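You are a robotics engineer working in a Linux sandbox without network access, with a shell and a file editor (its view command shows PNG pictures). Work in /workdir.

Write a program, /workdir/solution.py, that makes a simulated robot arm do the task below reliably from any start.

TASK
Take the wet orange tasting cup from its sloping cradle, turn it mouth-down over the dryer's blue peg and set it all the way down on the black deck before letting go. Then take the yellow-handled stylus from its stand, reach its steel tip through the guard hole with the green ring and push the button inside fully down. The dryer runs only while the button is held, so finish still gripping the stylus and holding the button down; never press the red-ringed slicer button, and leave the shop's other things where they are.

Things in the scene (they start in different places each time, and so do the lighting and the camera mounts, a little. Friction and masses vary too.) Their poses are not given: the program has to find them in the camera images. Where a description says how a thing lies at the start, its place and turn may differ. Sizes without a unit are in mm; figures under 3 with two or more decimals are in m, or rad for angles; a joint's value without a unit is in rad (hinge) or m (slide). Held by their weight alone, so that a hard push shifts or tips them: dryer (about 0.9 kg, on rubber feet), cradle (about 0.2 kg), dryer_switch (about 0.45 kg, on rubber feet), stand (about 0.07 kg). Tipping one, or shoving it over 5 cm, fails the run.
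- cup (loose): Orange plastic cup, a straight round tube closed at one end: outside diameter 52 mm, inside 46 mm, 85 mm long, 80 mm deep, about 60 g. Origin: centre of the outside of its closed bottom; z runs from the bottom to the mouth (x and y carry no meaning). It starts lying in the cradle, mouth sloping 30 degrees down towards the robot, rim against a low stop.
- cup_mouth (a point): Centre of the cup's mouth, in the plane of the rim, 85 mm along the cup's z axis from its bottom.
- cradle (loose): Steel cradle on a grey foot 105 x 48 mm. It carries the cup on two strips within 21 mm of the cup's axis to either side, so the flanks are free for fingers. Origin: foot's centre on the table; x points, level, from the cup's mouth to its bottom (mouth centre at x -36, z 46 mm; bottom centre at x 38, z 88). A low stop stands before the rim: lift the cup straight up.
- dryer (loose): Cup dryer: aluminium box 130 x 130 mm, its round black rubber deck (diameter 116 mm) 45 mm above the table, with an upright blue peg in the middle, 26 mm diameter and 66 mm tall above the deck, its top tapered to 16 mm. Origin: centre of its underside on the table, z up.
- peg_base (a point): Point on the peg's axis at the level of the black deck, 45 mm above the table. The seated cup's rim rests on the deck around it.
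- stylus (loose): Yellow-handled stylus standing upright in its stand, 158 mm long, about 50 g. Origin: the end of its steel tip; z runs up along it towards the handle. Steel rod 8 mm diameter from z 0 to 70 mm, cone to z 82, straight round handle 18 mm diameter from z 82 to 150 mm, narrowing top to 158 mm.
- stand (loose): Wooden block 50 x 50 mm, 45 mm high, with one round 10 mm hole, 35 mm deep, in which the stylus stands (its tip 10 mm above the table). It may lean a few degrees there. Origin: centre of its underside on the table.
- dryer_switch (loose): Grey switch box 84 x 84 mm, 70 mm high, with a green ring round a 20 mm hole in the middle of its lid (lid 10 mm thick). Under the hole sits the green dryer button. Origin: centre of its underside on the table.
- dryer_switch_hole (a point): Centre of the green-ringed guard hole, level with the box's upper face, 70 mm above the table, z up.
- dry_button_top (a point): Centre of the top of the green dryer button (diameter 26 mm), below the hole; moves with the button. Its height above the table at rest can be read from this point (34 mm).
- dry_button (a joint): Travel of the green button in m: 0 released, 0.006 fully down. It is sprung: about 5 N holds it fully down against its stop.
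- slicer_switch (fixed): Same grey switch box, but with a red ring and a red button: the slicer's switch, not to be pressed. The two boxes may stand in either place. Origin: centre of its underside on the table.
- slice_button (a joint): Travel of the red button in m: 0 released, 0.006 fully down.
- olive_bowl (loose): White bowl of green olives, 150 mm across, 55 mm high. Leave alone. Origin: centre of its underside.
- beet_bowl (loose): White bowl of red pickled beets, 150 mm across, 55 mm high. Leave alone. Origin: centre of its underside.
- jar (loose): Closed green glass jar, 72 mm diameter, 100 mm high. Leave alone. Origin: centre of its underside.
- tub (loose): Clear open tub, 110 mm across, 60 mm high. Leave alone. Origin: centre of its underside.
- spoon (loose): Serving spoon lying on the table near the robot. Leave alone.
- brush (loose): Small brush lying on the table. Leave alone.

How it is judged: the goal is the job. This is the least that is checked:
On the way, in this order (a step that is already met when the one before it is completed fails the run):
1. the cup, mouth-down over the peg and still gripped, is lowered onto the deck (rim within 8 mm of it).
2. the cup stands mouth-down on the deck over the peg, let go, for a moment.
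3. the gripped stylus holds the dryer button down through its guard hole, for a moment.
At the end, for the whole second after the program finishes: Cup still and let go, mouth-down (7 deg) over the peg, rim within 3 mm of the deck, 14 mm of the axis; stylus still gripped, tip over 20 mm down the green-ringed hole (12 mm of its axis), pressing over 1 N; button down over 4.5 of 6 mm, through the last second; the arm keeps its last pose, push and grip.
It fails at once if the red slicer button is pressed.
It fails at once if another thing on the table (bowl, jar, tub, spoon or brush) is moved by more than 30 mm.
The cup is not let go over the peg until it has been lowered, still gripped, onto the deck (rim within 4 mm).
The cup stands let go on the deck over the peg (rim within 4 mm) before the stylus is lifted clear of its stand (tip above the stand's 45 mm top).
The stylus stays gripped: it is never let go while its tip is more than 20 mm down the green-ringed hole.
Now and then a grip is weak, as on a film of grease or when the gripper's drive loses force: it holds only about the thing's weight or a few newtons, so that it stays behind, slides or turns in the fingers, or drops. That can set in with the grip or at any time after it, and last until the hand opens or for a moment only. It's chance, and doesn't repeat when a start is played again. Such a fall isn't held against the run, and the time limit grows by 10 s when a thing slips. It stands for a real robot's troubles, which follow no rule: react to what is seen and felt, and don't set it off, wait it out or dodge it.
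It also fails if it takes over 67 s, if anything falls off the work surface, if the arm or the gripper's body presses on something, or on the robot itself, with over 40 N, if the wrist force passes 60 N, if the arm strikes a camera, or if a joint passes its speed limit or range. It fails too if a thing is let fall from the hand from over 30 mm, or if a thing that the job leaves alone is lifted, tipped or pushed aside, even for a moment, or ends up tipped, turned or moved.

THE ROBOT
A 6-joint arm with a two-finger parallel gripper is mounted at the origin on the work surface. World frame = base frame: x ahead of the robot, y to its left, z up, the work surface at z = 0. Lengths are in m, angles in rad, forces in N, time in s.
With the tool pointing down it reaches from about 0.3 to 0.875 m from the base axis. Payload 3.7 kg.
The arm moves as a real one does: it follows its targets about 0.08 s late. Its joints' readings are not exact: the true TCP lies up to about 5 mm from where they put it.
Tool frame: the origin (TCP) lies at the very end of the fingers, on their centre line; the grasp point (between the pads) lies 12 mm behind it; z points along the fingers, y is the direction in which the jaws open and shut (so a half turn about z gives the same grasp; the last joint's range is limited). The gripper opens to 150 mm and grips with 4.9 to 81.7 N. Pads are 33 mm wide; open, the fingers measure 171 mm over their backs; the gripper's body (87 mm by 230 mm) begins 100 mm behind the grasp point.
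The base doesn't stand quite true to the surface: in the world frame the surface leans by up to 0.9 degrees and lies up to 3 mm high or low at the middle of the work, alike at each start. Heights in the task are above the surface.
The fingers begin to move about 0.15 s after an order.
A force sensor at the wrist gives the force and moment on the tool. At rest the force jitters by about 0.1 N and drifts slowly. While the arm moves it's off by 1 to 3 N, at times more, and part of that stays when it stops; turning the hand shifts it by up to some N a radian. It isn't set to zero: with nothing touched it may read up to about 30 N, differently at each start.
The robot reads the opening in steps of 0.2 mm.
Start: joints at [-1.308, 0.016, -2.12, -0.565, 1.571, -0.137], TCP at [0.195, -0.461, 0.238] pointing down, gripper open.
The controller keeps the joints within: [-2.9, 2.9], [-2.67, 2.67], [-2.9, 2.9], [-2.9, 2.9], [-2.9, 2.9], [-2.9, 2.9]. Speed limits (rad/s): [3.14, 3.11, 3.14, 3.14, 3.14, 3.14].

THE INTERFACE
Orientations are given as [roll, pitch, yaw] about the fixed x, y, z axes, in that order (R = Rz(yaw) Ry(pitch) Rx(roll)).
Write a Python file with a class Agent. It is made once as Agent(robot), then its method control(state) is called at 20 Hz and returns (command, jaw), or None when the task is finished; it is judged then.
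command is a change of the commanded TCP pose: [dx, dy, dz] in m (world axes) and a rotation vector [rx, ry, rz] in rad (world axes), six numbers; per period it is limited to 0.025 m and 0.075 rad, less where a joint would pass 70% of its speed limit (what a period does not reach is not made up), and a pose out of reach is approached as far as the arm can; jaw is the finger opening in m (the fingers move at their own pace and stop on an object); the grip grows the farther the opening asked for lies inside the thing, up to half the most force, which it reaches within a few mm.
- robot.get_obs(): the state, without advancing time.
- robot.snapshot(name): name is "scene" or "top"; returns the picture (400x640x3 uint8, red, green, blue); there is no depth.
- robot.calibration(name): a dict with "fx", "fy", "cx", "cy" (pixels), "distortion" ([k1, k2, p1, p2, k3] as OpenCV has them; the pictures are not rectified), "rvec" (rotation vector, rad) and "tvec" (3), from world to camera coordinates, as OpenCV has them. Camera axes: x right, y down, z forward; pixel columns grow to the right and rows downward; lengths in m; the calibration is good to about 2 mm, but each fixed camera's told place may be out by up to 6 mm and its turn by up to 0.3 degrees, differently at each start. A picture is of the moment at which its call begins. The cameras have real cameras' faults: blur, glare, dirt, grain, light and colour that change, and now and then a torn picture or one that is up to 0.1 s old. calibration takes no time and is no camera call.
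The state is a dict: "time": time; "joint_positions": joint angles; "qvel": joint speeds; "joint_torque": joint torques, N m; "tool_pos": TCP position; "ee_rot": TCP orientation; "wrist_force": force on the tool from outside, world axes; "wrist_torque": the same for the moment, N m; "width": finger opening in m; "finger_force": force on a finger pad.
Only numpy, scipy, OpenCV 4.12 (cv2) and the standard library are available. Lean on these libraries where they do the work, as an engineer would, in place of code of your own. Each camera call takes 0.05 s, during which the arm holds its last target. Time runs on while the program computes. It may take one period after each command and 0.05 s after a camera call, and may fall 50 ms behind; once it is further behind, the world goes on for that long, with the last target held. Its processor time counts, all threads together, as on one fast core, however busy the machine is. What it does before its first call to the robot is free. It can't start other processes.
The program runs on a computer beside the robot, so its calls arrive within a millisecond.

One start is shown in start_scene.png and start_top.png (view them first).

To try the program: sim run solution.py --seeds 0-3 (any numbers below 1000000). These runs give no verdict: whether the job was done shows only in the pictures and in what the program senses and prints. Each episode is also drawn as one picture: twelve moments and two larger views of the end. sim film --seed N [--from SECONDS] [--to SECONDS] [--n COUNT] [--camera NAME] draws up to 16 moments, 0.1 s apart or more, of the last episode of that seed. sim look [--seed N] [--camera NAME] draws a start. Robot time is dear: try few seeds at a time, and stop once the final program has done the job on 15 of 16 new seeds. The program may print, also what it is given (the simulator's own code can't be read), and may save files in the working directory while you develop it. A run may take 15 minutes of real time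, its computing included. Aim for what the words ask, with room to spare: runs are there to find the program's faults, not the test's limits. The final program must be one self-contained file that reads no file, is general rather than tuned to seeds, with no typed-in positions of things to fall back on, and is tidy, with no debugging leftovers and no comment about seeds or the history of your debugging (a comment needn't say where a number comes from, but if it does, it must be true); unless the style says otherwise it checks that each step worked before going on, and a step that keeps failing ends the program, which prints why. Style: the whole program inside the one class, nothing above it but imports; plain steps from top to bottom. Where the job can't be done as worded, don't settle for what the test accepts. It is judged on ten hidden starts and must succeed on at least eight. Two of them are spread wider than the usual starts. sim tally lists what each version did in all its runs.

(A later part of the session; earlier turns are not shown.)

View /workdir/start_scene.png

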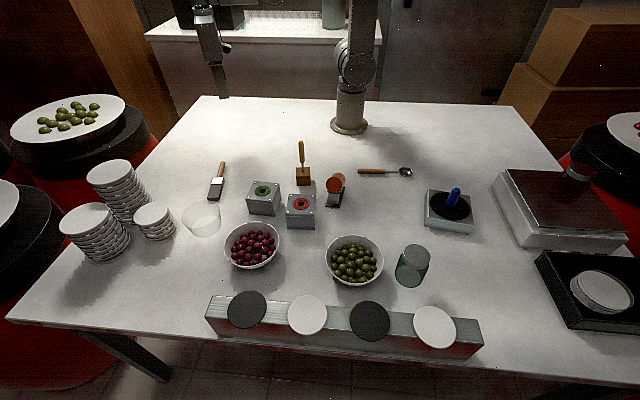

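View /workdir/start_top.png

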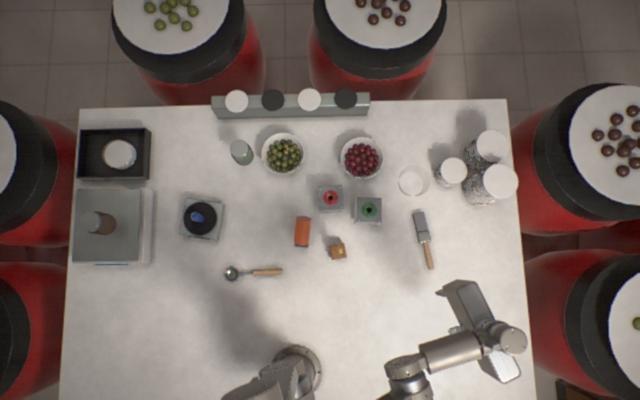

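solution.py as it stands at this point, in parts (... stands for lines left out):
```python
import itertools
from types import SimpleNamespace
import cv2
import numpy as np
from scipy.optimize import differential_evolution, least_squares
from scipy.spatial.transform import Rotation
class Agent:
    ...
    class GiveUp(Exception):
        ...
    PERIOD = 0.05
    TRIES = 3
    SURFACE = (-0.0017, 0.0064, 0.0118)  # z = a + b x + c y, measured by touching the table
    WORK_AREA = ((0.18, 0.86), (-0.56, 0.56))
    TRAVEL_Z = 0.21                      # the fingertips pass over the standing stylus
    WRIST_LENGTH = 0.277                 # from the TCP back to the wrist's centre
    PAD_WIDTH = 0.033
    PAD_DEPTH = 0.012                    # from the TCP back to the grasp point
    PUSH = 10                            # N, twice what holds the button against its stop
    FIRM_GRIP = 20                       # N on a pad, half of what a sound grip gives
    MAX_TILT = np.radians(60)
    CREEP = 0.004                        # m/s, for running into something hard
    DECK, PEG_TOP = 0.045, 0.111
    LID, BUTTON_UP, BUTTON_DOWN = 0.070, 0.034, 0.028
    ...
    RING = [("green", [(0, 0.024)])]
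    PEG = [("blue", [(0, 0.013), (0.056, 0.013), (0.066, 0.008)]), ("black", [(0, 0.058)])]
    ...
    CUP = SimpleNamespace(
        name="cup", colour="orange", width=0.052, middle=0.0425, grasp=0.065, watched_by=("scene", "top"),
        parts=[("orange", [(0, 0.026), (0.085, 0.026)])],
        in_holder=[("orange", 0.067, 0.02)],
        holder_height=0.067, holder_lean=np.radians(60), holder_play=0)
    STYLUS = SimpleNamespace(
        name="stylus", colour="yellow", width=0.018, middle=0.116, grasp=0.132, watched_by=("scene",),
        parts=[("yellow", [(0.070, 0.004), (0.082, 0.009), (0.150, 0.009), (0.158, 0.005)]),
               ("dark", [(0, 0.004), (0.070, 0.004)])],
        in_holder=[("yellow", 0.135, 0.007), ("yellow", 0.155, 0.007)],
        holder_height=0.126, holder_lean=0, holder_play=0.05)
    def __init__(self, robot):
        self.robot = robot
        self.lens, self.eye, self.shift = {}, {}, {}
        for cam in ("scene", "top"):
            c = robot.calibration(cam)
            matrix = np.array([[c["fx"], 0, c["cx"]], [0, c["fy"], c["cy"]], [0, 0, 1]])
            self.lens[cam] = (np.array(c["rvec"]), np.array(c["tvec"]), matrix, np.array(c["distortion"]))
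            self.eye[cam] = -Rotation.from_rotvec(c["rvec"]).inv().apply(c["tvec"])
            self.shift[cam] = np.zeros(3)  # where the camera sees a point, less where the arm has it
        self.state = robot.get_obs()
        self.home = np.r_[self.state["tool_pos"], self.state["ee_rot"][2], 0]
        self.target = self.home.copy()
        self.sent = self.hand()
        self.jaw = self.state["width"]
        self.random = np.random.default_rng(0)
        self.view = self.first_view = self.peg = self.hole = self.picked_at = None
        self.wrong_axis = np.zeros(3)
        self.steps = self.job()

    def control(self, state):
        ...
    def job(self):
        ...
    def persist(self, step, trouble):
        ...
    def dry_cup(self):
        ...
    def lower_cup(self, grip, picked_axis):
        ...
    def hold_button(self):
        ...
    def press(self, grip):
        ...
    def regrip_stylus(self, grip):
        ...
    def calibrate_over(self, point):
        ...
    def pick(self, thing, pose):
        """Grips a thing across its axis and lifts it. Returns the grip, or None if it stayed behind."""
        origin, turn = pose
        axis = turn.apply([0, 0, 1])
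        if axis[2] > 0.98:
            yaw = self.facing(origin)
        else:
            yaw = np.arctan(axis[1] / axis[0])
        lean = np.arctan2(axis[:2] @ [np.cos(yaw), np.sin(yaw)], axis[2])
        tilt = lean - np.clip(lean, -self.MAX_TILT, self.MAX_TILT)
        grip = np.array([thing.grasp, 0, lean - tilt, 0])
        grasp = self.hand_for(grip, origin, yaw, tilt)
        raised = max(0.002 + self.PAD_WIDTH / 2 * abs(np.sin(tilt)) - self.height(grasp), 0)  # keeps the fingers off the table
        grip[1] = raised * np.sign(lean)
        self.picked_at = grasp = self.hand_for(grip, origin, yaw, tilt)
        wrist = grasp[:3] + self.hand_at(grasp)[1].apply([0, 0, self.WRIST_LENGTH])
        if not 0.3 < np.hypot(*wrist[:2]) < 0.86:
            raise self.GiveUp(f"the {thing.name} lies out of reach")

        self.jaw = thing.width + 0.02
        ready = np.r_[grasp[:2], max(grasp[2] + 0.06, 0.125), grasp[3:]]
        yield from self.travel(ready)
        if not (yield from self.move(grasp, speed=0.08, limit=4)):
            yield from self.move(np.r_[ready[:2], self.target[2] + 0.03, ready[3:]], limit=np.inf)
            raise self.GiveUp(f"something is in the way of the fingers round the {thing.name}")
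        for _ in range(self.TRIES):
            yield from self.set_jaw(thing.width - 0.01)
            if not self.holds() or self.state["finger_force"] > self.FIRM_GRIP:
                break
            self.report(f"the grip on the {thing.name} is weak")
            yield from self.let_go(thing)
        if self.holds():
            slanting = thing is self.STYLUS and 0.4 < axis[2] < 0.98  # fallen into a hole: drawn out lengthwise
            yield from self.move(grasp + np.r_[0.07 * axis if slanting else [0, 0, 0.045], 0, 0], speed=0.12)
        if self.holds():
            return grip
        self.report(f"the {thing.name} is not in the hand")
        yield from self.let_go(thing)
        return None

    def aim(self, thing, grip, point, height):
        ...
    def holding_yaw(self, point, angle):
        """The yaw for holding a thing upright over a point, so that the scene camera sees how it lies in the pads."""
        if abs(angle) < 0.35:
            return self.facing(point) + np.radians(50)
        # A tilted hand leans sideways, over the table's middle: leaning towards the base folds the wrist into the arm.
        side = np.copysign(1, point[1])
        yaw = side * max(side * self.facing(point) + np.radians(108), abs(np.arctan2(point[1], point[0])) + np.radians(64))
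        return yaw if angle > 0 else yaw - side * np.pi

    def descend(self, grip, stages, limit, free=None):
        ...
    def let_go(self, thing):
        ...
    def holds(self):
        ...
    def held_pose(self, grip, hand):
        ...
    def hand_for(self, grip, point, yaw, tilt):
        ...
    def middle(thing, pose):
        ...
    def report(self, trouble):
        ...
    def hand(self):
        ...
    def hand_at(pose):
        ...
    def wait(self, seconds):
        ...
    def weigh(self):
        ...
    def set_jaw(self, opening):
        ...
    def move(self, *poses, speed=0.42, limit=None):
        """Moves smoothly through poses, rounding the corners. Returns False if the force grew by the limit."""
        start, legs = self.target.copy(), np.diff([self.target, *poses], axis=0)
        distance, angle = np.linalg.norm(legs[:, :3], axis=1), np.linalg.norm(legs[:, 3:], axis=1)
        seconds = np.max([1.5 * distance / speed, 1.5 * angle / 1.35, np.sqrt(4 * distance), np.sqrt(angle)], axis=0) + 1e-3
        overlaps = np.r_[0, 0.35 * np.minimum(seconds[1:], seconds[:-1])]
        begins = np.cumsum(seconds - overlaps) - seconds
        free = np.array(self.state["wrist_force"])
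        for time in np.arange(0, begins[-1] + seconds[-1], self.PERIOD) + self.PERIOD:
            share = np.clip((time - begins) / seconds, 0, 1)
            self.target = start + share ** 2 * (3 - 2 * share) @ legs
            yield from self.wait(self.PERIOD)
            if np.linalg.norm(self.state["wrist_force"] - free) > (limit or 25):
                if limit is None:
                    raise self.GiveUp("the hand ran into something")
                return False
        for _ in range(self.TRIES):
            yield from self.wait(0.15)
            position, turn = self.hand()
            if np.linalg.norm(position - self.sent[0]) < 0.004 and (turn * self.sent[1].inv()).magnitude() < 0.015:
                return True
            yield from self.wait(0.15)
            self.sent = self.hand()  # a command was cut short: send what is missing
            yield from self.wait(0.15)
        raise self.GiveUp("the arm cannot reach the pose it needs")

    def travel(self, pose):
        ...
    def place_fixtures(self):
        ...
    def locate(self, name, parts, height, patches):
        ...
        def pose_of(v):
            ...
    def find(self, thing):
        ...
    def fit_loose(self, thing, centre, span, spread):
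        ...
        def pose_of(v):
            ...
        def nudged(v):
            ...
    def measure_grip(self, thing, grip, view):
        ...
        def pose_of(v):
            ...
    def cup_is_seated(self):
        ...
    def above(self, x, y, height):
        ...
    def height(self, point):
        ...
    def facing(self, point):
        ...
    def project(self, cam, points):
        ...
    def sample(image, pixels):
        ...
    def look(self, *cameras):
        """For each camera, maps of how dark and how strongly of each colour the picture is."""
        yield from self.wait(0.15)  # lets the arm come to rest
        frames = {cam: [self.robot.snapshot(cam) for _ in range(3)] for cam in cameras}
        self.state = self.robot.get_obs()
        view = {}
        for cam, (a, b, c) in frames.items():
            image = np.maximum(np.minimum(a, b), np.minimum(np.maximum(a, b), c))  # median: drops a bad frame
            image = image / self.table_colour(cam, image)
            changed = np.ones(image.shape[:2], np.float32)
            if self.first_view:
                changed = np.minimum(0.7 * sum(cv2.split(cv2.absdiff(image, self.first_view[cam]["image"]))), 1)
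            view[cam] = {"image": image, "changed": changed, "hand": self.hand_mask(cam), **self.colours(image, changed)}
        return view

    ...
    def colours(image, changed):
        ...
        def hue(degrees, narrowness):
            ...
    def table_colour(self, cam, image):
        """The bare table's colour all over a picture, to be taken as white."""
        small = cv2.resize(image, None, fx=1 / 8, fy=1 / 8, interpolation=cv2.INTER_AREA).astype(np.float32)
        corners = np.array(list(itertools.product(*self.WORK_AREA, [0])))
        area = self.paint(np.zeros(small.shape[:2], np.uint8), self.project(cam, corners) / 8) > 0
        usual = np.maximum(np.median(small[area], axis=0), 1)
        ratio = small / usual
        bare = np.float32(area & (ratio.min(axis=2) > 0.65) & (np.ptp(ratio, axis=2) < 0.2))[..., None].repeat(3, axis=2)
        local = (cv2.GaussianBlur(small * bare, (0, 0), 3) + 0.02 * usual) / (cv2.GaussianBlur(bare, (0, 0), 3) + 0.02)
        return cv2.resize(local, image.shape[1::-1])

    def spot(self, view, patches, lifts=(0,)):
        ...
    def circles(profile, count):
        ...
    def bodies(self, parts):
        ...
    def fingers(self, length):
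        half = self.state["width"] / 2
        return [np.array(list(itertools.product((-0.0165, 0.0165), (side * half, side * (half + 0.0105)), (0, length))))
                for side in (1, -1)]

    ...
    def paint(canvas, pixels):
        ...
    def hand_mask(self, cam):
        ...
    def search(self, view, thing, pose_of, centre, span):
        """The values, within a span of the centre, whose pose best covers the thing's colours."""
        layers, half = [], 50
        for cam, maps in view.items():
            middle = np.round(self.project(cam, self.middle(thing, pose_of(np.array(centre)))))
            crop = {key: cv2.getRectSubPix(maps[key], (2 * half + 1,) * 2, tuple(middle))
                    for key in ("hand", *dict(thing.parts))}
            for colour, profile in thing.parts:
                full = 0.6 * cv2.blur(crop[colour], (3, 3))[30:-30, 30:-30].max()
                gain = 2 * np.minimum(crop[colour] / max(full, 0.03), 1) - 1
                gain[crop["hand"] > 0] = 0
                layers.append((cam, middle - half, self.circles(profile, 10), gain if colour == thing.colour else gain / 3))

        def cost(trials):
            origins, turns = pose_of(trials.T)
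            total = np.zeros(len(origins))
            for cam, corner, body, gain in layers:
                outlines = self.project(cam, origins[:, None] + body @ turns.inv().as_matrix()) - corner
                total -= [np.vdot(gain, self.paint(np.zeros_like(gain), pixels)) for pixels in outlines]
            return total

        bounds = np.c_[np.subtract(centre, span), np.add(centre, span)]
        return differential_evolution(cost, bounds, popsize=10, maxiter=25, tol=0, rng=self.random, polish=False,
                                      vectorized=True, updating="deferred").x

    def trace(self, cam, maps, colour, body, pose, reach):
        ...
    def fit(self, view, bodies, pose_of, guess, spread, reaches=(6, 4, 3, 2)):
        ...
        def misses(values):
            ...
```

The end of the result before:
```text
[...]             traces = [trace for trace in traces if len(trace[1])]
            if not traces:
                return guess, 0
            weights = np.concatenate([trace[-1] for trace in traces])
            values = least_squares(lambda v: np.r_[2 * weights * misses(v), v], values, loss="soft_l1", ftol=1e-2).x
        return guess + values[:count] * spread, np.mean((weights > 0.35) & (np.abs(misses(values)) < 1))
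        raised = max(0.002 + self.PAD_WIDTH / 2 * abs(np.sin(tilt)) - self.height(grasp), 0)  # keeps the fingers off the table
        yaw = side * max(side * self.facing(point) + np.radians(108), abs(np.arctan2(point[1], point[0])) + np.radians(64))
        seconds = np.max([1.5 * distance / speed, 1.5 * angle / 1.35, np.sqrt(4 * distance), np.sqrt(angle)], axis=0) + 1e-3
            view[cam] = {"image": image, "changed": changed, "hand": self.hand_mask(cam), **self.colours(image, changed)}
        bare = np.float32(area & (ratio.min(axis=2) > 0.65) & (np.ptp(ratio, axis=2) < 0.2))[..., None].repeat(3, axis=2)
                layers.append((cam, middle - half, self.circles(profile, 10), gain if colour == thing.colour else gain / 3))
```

```bash
cd /workdir; python3 - <<'E'
exec(open('dev/ed.py').read())
rep('''        raised = max(0.002 + self.PAD_WIDTH / 2 * abs(np.sin(tilt)) - self.height(grasp), 0)  # keeps the fingers off the table
        grip[1] = raised * np.sign(lean)
''','''        lowest = 0.002 + self.PAD_WIDTH / 2 * abs(np.sin(tilt))  # keeps the fingers' corners off the table
        grip[1] = max(lowest - self.height(grasp), 0) * np.sign(lean)
''')
rep('''        yaw = side * max(side * self.facing(point) + np.radians(108), abs(np.arctan2(point[1], point[0])) + np.radians(64))
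''','''        bearing = np.arctan2(point[1], point[0])
        yaw = side * max(side * self.facing(point) + np.radians(108), side * bearing + np.radians(64))
''')
rep('''        seconds = np.max([1.5 * distance / speed, 1.5 * angle / 1.35, np.sqrt(4 * distance), np.sqrt(angle)], axis=0) + 1e-3
''','''        at_top_speed = 1.5 * np.maximum(distance / speed, angle / self.TURN_SPEED)
        seconds = np.maximum(at_top_speed, np.sqrt(np.maximum(4 * distance, angle))) + 1e-3  # bounds acceleration too
''')
rep("    CREEP =","    TURN_SPEED = 1.35                    # rad/s\n    CREEP =")
rep('''"hand": self.hand_mask(cam), **self.colours(image, changed)}''','''"hand": self.hand_mask(cam),
                         **self.colours(image, changed)}''')
rep('''        bare = np.float32(area & (ratio.min(axis=2) > 0.65) & (np.ptp(ratio, axis=2) < 0.2))[..., None].repeat(3, axis=2)
''','''        bare = np.dstack([area & (ratio.min(axis=2) > 0.65) & (np.ptp(ratio, axis=2) < 0.2)] * 3).astype(np.float32)
''')
rep('''                layers.append((cam, middle - half, self.circles(profile, 10), gain if colour == thing.colour else gain / 3))
''','''                weight = 1 if colour == thing.colour else 1 / 3
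                layers.append((cam, middle - half, self.circles(profile, 10), weight * gain))
''')
rep("(-0.0165, 0.0165), (side * half, side * (half + 0.0105)), (0, length))))\n                for side in (1, -1)]","across, (side * half, side * (half + 0.0105)), (0, length))))\n                for side in (1, -1)]")
rep('''        half = self.state["width"] / 2
        return [np''','''        """The corners of both fingers' last stretch, in the hand's frame."""
        half, across = self.state["width"] / 2, (-self.PAD_WIDTH / 2, self.PAD_WIDTH / 2)
        return [np''')
rep("        self.wrong_axis = np.zeros(3)","        self.wrong_axis = np.zeros(3)  # the way a fallen cup has proved not to lie")
save()
E
awk 'length>120' solution.py; sed -n 286,452p solution.py; sim run solution.py --seeds 200-207
```

```text
            return self.facing(point) + np.radians(50)
        # A tilted hand leans sideways, over the table's middle: leaning towards the base folds the wrist into the arm.
        side = np.copysign(1, point[1])
        bearing = np.arctan2(point[1], point[0])
        yaw = side * max(side * self.facing(point) + np.radians(108), side * bearing + np.radians(64))
        return yaw if angle > 0 else yaw - side * np.pi

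    def descend(self, grip, stages, limit, free=None):
        """Lowers the held thing's end through (height, speed) stages.

        Returns its height over the table if the force grew by the limit on the way, or else None.
        """
        if free is None:
            free = yield from self.weigh()
        for height, speed in stages:
            floor = self.target[2] + height - self.height(self.held_pose(grip, self.sent)[0])
            while self.target[2] > floor + 1e-6:
                self.target[2] -= min(speed * self.PERIOD, max((self.target[2] - floor) / 2, self.CREEP * self.PERIOD))
                yield from self.wait(self.PERIOD)
                if np.linalg.norm(self.state["wrist_force"] - free) > limit:
                    return self.height(self.held_pose(grip, self.hand())[0])
        return None

    def let_go(self, thing):
        yield from self.set_jaw(thing.width + 0.02)
        if self.state["width"] < thing.width + 0.01:
            raise self.GiveUp("the fingers do not open")

    def holds(self):
        """Whether something keeps the fingers from closing as far as they were told to."""
        return self.state["width"] > self.jaw + 0.002

    def held_pose(self, grip, hand):
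        """The pose of a thing gripped 'along' its axis, turned by 'angle' about the line of the jaws,
        and off the grasp point by 'across' (over the pads) and 'aside' (towards a pad)."""
        along, across, angle, aside = np.transpose(grip)
        turn = hand[1] * Rotation.from_euler("y", angle)
        return hand[0] + hand[1].apply([0, 0, self.PAD_DEPTH]) + turn.apply(np.transpose([across, aside, -along])), turn

    def hand_for(self, grip, point, yaw, tilt):
        """The hand pose that puts the gripped thing's working end at a point."""
        offset, _ = self.held_pose(grip, self.hand_at([0, 0, 0, yaw, tilt]))
        return np.r_[point - offset, yaw, tilt]

    @staticmethod
    def middle(thing, pose):
        return pose[0] + pose[1].apply([0, 0, thing.middle])

    def report(self, trouble):
        print(f"{self.state['time']:.1f} s: {trouble}")
        return False

    # ------------------------------------------------------------------ moving the arm

    def hand(self):
        """The TCP as the joints give it, with z pointing back from the fingertips to the wrist."""
        turn = Rotation.from_euler("xyz", self.state["ee_rot"]) * Rotation.from_euler("x", np.pi)
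        return np.array(self.state["tool_pos"]), turn

    @staticmethod
    def hand_at(pose):
        return np.array(pose[:3]), Rotation.from_euler("yz", [pose[4], pose[3]])

    def wait(self, seconds):
        """Commands the target pose and the jaw for some time."""
        for _ in range(round(seconds / self.PERIOD)):
            position, turn = self.hand_at(self.target)
            command = np.r_[position - self.sent[0], (turn * self.sent[1].inv()).as_rotvec()]
            self.sent = position, turn
            yield command, self.jaw

    def weigh(self):
        total = 0
        for _ in range(2):
            yield from self.wait(self.PERIOD)
            total = total + np.array(self.state["wrist_force"])
        return total / 2

    def set_jaw(self, opening):
        """Moves the fingers gently and waits for them."""
        for self.jaw in np.linspace(self.jaw, opening, 8):
            yield from self.wait(self.PERIOD)
        yield from self.wait(0.3)

    def move(self, *poses, speed=0.42, limit=None):
        """Moves smoothly through poses, rounding the corners. Returns False if the force grew by the limit."""
        start, legs = self.target.copy(), np.diff([self.target, *poses], axis=0)
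        distance, angle = np.linalg.norm(legs[:, :3], axis=1), np.linalg.norm(legs[:, 3:], axis=1)
        at_top_speed = 1.5 * np.maximum(distance / speed, angle / self.TURN_SPEED)
        seconds = np.maximum(at_top_speed, np.sqrt(np.maximum(4 * distance, angle))) + 1e-3  # bounds acceleration too
        overlaps = np.r_[0, 0.35 * np.minimum(seconds[1:], seconds[:-1])]
        begins = np.cumsum(seconds - overlaps) - seconds
        free = np.array(self.state["wrist_force"])
        for time in np.arange(0, begins[-1] + seconds[-1], self.PERIOD) + self.PERIOD:
            share = np.clip((time - begins) / seconds, 0, 1)
            self.target = start + share ** 2 * (3 - 2 * share) @ legs
            yield from self.wait(self.PERIOD)
            if np.linalg.norm(self.state["wrist_force"] - free) > (limit or 25):
                if limit is None:
                    raise self.GiveUp("the hand ran into something")
                return False
        for _ in range(self.TRIES):
            yield from self.wait(0.15)
            position, turn = self.hand()
            if np.linalg.norm(position - self.sent[0]) < 0.004 and (turn * self.sent[1].inv()).magnitude() < 0.015:
                return True
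            yield from self.wait(0.15)
            self.sent = self.hand()  # a command was cut short: send what is missing
            yield from self.wait(0.15)
        raise self.GiveUp("the arm cannot reach the pose it needs")

    def travel(self, pose):
        """Goes up, across and down, so that the hand and its load pass over everything."""
        pose = np.array(pose)
        if np.linalg.norm(pose[:2] - self.target[:2]) > 0.04:
            z = self.TRAVEL_Z + (0.03 if self.holds() else 0)
            yield from self.move(*(np.r_[p[:2], max(p[2], z), p[3:]] for p in (self.target, pose)), pose)
        else:
            yield from self.move(np.r_[self.target[:2], max(self.target[2], pose[2]), self.target[3:]], pose)

    # ------------------------------------------------------------------ finding things

    def place_fixtures(self):
        """Places the peg and the guard hole by the scene camera, and makes the top camera agree."""
        self.peg, peg_offset = self.locate("blue peg", self.PEG, self.DECK,
                                           [("blue", self.PEG_TOP - 0.015, 0.011), ("black", self.DECK, 0.04)])
        self.hole, hole_offset = self.locate("green ring", self.RING, self.LID, [("green", self.LID, 0.018)])
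        offsets = [offset for offset in (peg_offset, hole_offset) if offset is not None]
        if offsets:
            self.shift["top"] += np.mean(offsets, axis=0)

    def locate(self, name, parts, height, patches):
        """Where the scene camera sees an upright thing of known height, and how far off the top camera sees it."""
        def pose_of(v):
            return self.above(*v, height), Rotation.identity()

        for view, enough in ((self.view, 0.7), (self.first_view, 0.4)):
            guess = self.spot(view, patches)[:2]
            (scene, match), (top, top_match) = (
                self.fit({cam: view[cam]}, self.bodies(parts), pose_of, guess, 0.02) for cam in ("scene", "top"))
            if match > enough and np.linalg.norm(top - scene) < 0.04:
                return self.above(*scene, height), np.r_[top - scene, 0] if top_match > 0.5 else None
        raise self.GiveUp(f"the {name} cannot be seen")

    def find(self, thing):
        """The pose of the cup or the stylus in the survey pictures: in its holder, or else lying anyhow."""
        x, y, _ = self.spot(self.first_view, thing.in_holder)
        pose, match = self.fit_loose(thing, [*self.above(x, y, thing.holder_height), thing.holder_lean, 0],
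                                     [0.02, 0.02, 0, 0, 1], [0.005, 0.005, 0, 0.05, thing.holder_play])
        if match < 0.8 and self.view is not self.first_view:
            patches = [(key, 0, 0.4 * thing.width) for key in (thing.colour, "changed")]
            centre = self.spot(self.view, patches, lifts=np.arange(0.01, 0.15, 0.01))
            if self.sample(self.view["scene"]["changed"], self.project("scene", centre[None, None])) > 0.15:
                results = [self.fit_loose(thing, [*centre, 0.85, 0], [0.035, 0.035, 0.02, 0.85, np.pi],
                                          [0.005, 0.005, 0.005, 0.05, 0.05]) for _ in range(2)]
                pose, match = max([(pose, match), *results], key=lambda result: result[1])
        if match < 0.5:
            raise self.GiveUp(f"the {thing.name} cannot be found")
        return pose

    def fit_loose(self, thing, centre, span, spread):
        """The best pose within a span of [x, y, z of the thing's middle, lean, yaw], and how well it matches."""

        def pose_of(v):
            turn = Rotation.from_euler("yz", v[..., 3:])
            return v[..., :3] - turn.apply([0, 0, thing.middle]), turn

seed 200: ran (33.72 s, 0.47 s of it while the program computed)
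  peaks (forces smoothed over 0.04 s; joint_speed as a share of its limit): {'wrist_N': 11.79, 'joint_speed': 0.43}
  printed:
    Done at 32.4 s: cup on the dryer, button held down.
seed 201: ran (33.71 s, 0.46 s of it while the program computed)
  peaks (forces smoothed over 0.04 s; joint_speed as a share of its limit): {'wrist_N': 11.29, 'joint_speed': 0.55}
  printed:
    Done at 32.4 s: cup on the dryer, button held down.
seed 202: ran (35.65 s, 0.5 s of it while the program computed)
  peaks (forces smoothed over 0.04 s; joint_speed as a share of its limit): {'wrist_N': 11.62, 'joint_speed': 0.51}
  printed:
    7.2 s: the grip on the cup is weak
    Done at 34.4 s: cup on the dryer, button held down.
seed 203: ran (34.17 s, 0.57 s of it while the program computed)
  peaks (forces smoothed over 0.04 s; joint_speed as a share of its limit): {'wrist_N': 11.16, 'joint_speed': 0.45}
  printed:
    Done at 32.9 s: cup on the dryer, button held down.
seed 204: ran (34.16 s, 0.56 s of it while the program computed)
  peaks (forces smoothed over 0.04 s; joint_speed as a share of its limit): {'wrist_N': 10.98, 'joint_speed': 0.43}
  printed:
    Done at 32.9 s: cup on the dryer, button held down.
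seed 205: ran (33.91 s, 0.61 s of it while the program computed)
  peaks (forces smoothed over 0.04 s; joint_speed as a share of its limit): {'wrist_N': 11.16, 'joint_speed': 0.52}
  printed:
    Done at 32.6 s: cup on the dryer, button held down.
seed 206: ran (34.86 s, 0.61 s of it while the program computed)
  peaks (forces smoothed over 0.04 s; joint_speed as a share of its limit): {'wrist_N': 11.78, 'joint_speed': 0.42}
  printed:
    Done at 33.6 s: cup on the dryer, button held down.
seed 207: ran (34.96 s, 0.51 s of it while the program computed)
  peaks (forces smoothed over 0.04 s; joint_speed as a share of its limit): {'wrist_N': 10.87, 'joint_speed': 0.43}
  printed:
    Done at 33.7 s: cup on the dryer, button held down.
seed 200 drawn, picture: /workdir/pics/film_130_200.png
seed 201 drawn, picture: /workdir/pics/film_130_201.png
seed 202 drawn, picture: /workdir/pics/film_130_202.png
seed 203 drawn, picture: /workdir/pics/film_130_203.png
seed 204 drawn, picture: /workdir/pics/film_130_204.png
seed 205 drawn, picture: /workdir/pics/film_130_205.png
seed 206 drawn, picture: /workdir/pics/film_130_206.png
seed 207 drawn, picture: /workdir/pics/film_130_207.png
8 run
```

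```bash
cd /workdir; sim run solution.py --seeds 208-215 | grep -v drawn; sim tally | tail -8; python3 - <<'E'
import cv2,glob,numpy as np
t=[]
for s in range(200,216):
    im=cv2.imread(glob.glob(f'pics/film_*_{s}.png')[0]);c=cv2.resize(im[800:1020,760:1130],None,fx=1.3,fy=1.3,interpolation=cv2.INTER_CUBIC);cv2.putText(c,str(s),(4,18),0,.6,(0,255,255),2);t.append(c)
cv2.imwrite('pics/ends.png',np.vstack([np.hstack(t[i:i+4]) for i in range(0,16,4)]))
E
```

View /workdir/pics/ends.png

```text
seed 208: ran (33.91 s, 0.51 s of it while the program computed)
  peaks (forces smoothed over 0.04 s; joint_speed as a share of its limit): {'wrist_N': 11.73, 'joint_speed': 0.48}
  printed:
    Done at 32.6 s: cup on the dryer, button held down.
seed 209: ran (34.28 s, 0.53 s of it while the program computed)
  peaks (forces smoothed over 0.04 s; joint_speed as a share of its limit): {'wrist_N': 10.59, 'joint_speed': 0.48}
  printed:
    Done at 33.0 s: cup on the dryer, button held down.
seed 210: ran (34.36 s, 0.66 s of it while the program computed)
  peaks (forces smoothed over 0.04 s; joint_speed as a share of its limit): {'wrist_N': 10.12, 'joint_speed': 0.53}
  printed:
    Done at 33.1 s: cup on the dryer, button held down.
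seed 211: ran (34.08 s, 0.57 s of it while the program computed)
  peaks (forces smoothed over 0.04 s; joint_speed as a share of its limit): {'wrist_N': 10.36, 'joint_speed': 0.43}
  printed:
    Done at 32.8 s: cup on the dryer, button held down.
seed 212: ran (34.44 s, 0.54 s of it while the program computed)
  peaks (forces smoothed over 0.04 s; joint_speed as a share of its limit): {'wrist_N': 10.42, 'joint_speed': 0.43}
  printed:
    Done at 33.1 s: cup on the dryer, button held down.
seed 213: ran (34.61 s, 0.56 s of it while the program computed)
  peaks (forces smoothed over 0.04 s; joint_speed as a share of its limit): {'wrist_N': 11.91, 'joint_speed': 0.46}
  printed:
    Done at 33.3 s: cup on the dryer, button held down.
seed 214: ran (34.23 s, 0.58 s of it while the program computed)
  peaks (forces smoothed over 0.04 s; joint_speed as a share of its limit): {'wrist_N': 11.69, 'joint_speed': 0.49}
  printed:
    Done at 32.9 s: cup on the dryer, button held down.
seed 215: ran (34.25 s, 0.7 s of it while the program computed)
  peaks (forces smoothed over 0.04 s; joint_speed as a share of its limit): {'wrist_N': 10.74, 'joint_speed': 0.47}
  printed:
    Done at 33.0 s: cup on the dryer, button held down.
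8 run
version 17, dev/dbg.py: 1 runs, on seeds 19; peak wrist force 11 N, highest fall 0 mm, largest shift of a thing to be left alone 2 mm
version 18, dev/dbg.py: 1 runs, on seeds 20; peak wrist force 18 N, highest fall 48 mm, largest shift of a thing to be left alone 1 mm
version 19, dev/dbg.py: 1 runs, on seeds 21; peak wrist force 11 N, highest fall 94 mm, largest shift of a thing to be left alone 1 mm
version 20, dev/dbg.py: 2 runs, on seeds 22-23; peak wrist force 52 N, highest fall 156 mm, largest shift of a thing to be left alone 12 mm
version 21, dev/dbg.py: 1 runs, on seeds 24; peak wrist force 11 N, highest fall 0 mm, largest shift of a thing to be left alone 1 mm
version 22, dev/dbg.py: 1 runs, on seeds 21; peak wrist force 10 N, highest fall 83 mm, largest shift of a thing to be left alone 1 mm
version 23, dev/dbg.py: 1 runs, on seeds 15; peak wrist force 9 N, highest fall 1 mm, largest shift of a thing to be left alone 1 mm
version 24, solution.py as it stands: 16 runs, on seeds 200-215; peak wrist force 12 N, highest fall 0 mm, largest shift of a thing to be left alone 2 mm
```

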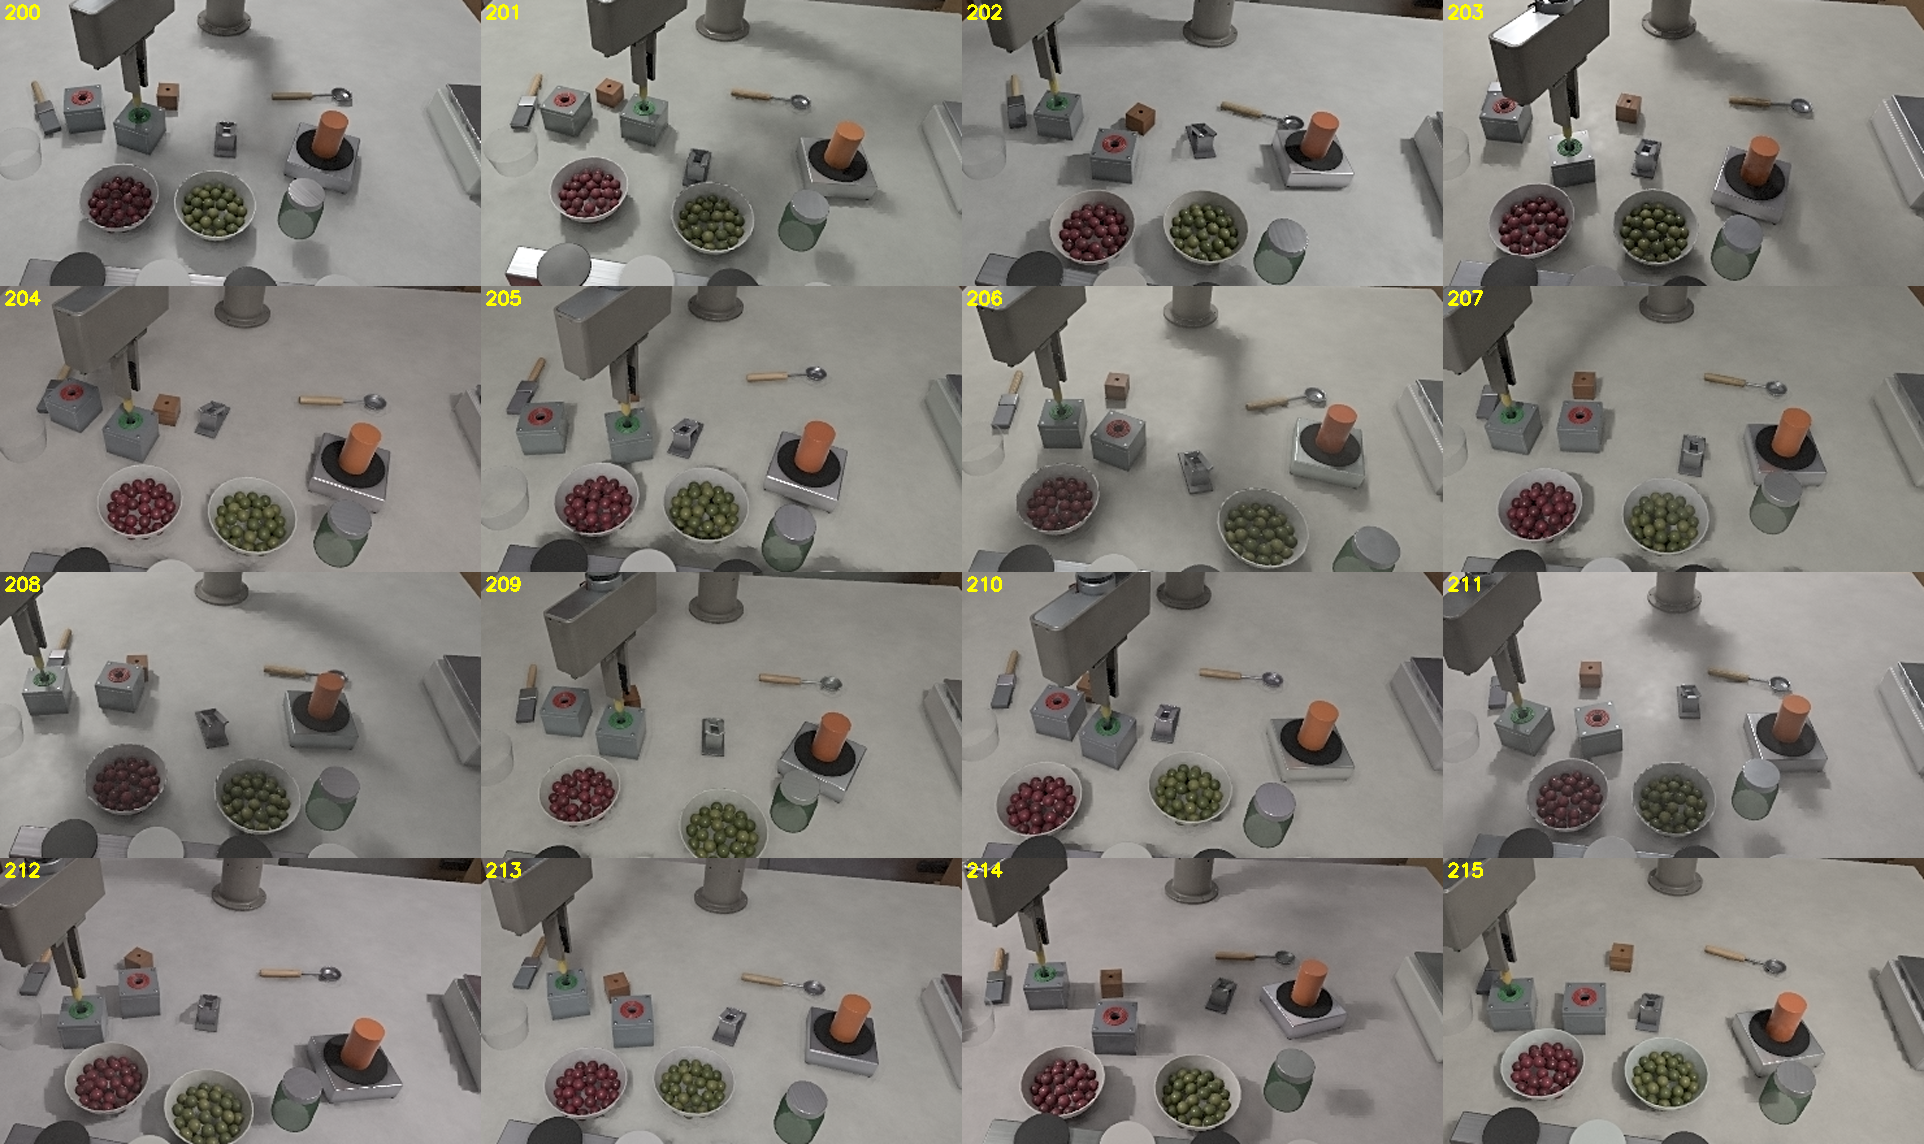

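```bash
cd /workdir; sim tally; grep -n -e note -e seed -e pickle -e 'open(' solution.py; wc -l solution.py
```

```text
versions 1-12: 109 runs
version 13, dev/dbg.py: 1 runs, on seeds 14; peak wrist force 15 N, highest fall 1 mm, largest shift of a thing to be left alone 1 mm
version 14, dev/dbg.py: 1 runs, on seeds 15; peak wrist force 7 N, highest fall 63 mm, largest shift of a thing to be left alone 1 mm
version 15, dev/dbg.py: 1 runs, on seeds 16; peak wrist force 6 N, highest fall 157 mm, largest shift of a thing to be left alone 3 mm
version 16, dev/dbg.py: 2 runs, on seeds 17-18; peak wrist force 12 N, highest fall 0 mm, largest shift of a thing to be left alone 2 mm
version 17, dev/dbg.py: 1 runs, on seeds 19; peak wrist force 11 N, highest fall 0 mm, largest shift of a thing to be left alone 2 mm
version 18, dev/dbg.py: 1 runs, on seeds 20; peak wrist force 18 N, highest fall 48 mm, largest shift of a thing to be left alone 1 mm
version 19, dev/dbg.py: 1 runs, on seeds 21; peak wrist force 11 N, highest fall 94 mm, largest shift of a thing to be left alone 1 mm
version 20, dev/dbg.py: 2 runs, on seeds 22-23; peak wrist force 52 N, highest fall 156 mm, largest shift of a thing to be left alone 12 mm
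version 21, dev/dbg.py: 1 runs, on seeds 24; peak wrist force 11 N, highest fall 0 mm, largest shift of a thing to be left alone 1 mm
version 22, dev/dbg.py: 1 runs, on seeds 21; peak wrist force 10 N, highest fall 83 mm, largest shift of a thing to be left alone 1 mm
version 23, dev/dbg.py: 1 runs, on seeds 15; peak wrist force 9 N, highest fall 1 mm, largest shift of a thing to be left alone 1 mm
version 24, solution.py as it stands: 16 runs, on seeds 200-215; peak wrist force 12 N, highest fall 0 mm, largest shift of a thing to be left alone 2 mm
676 solution.py
```

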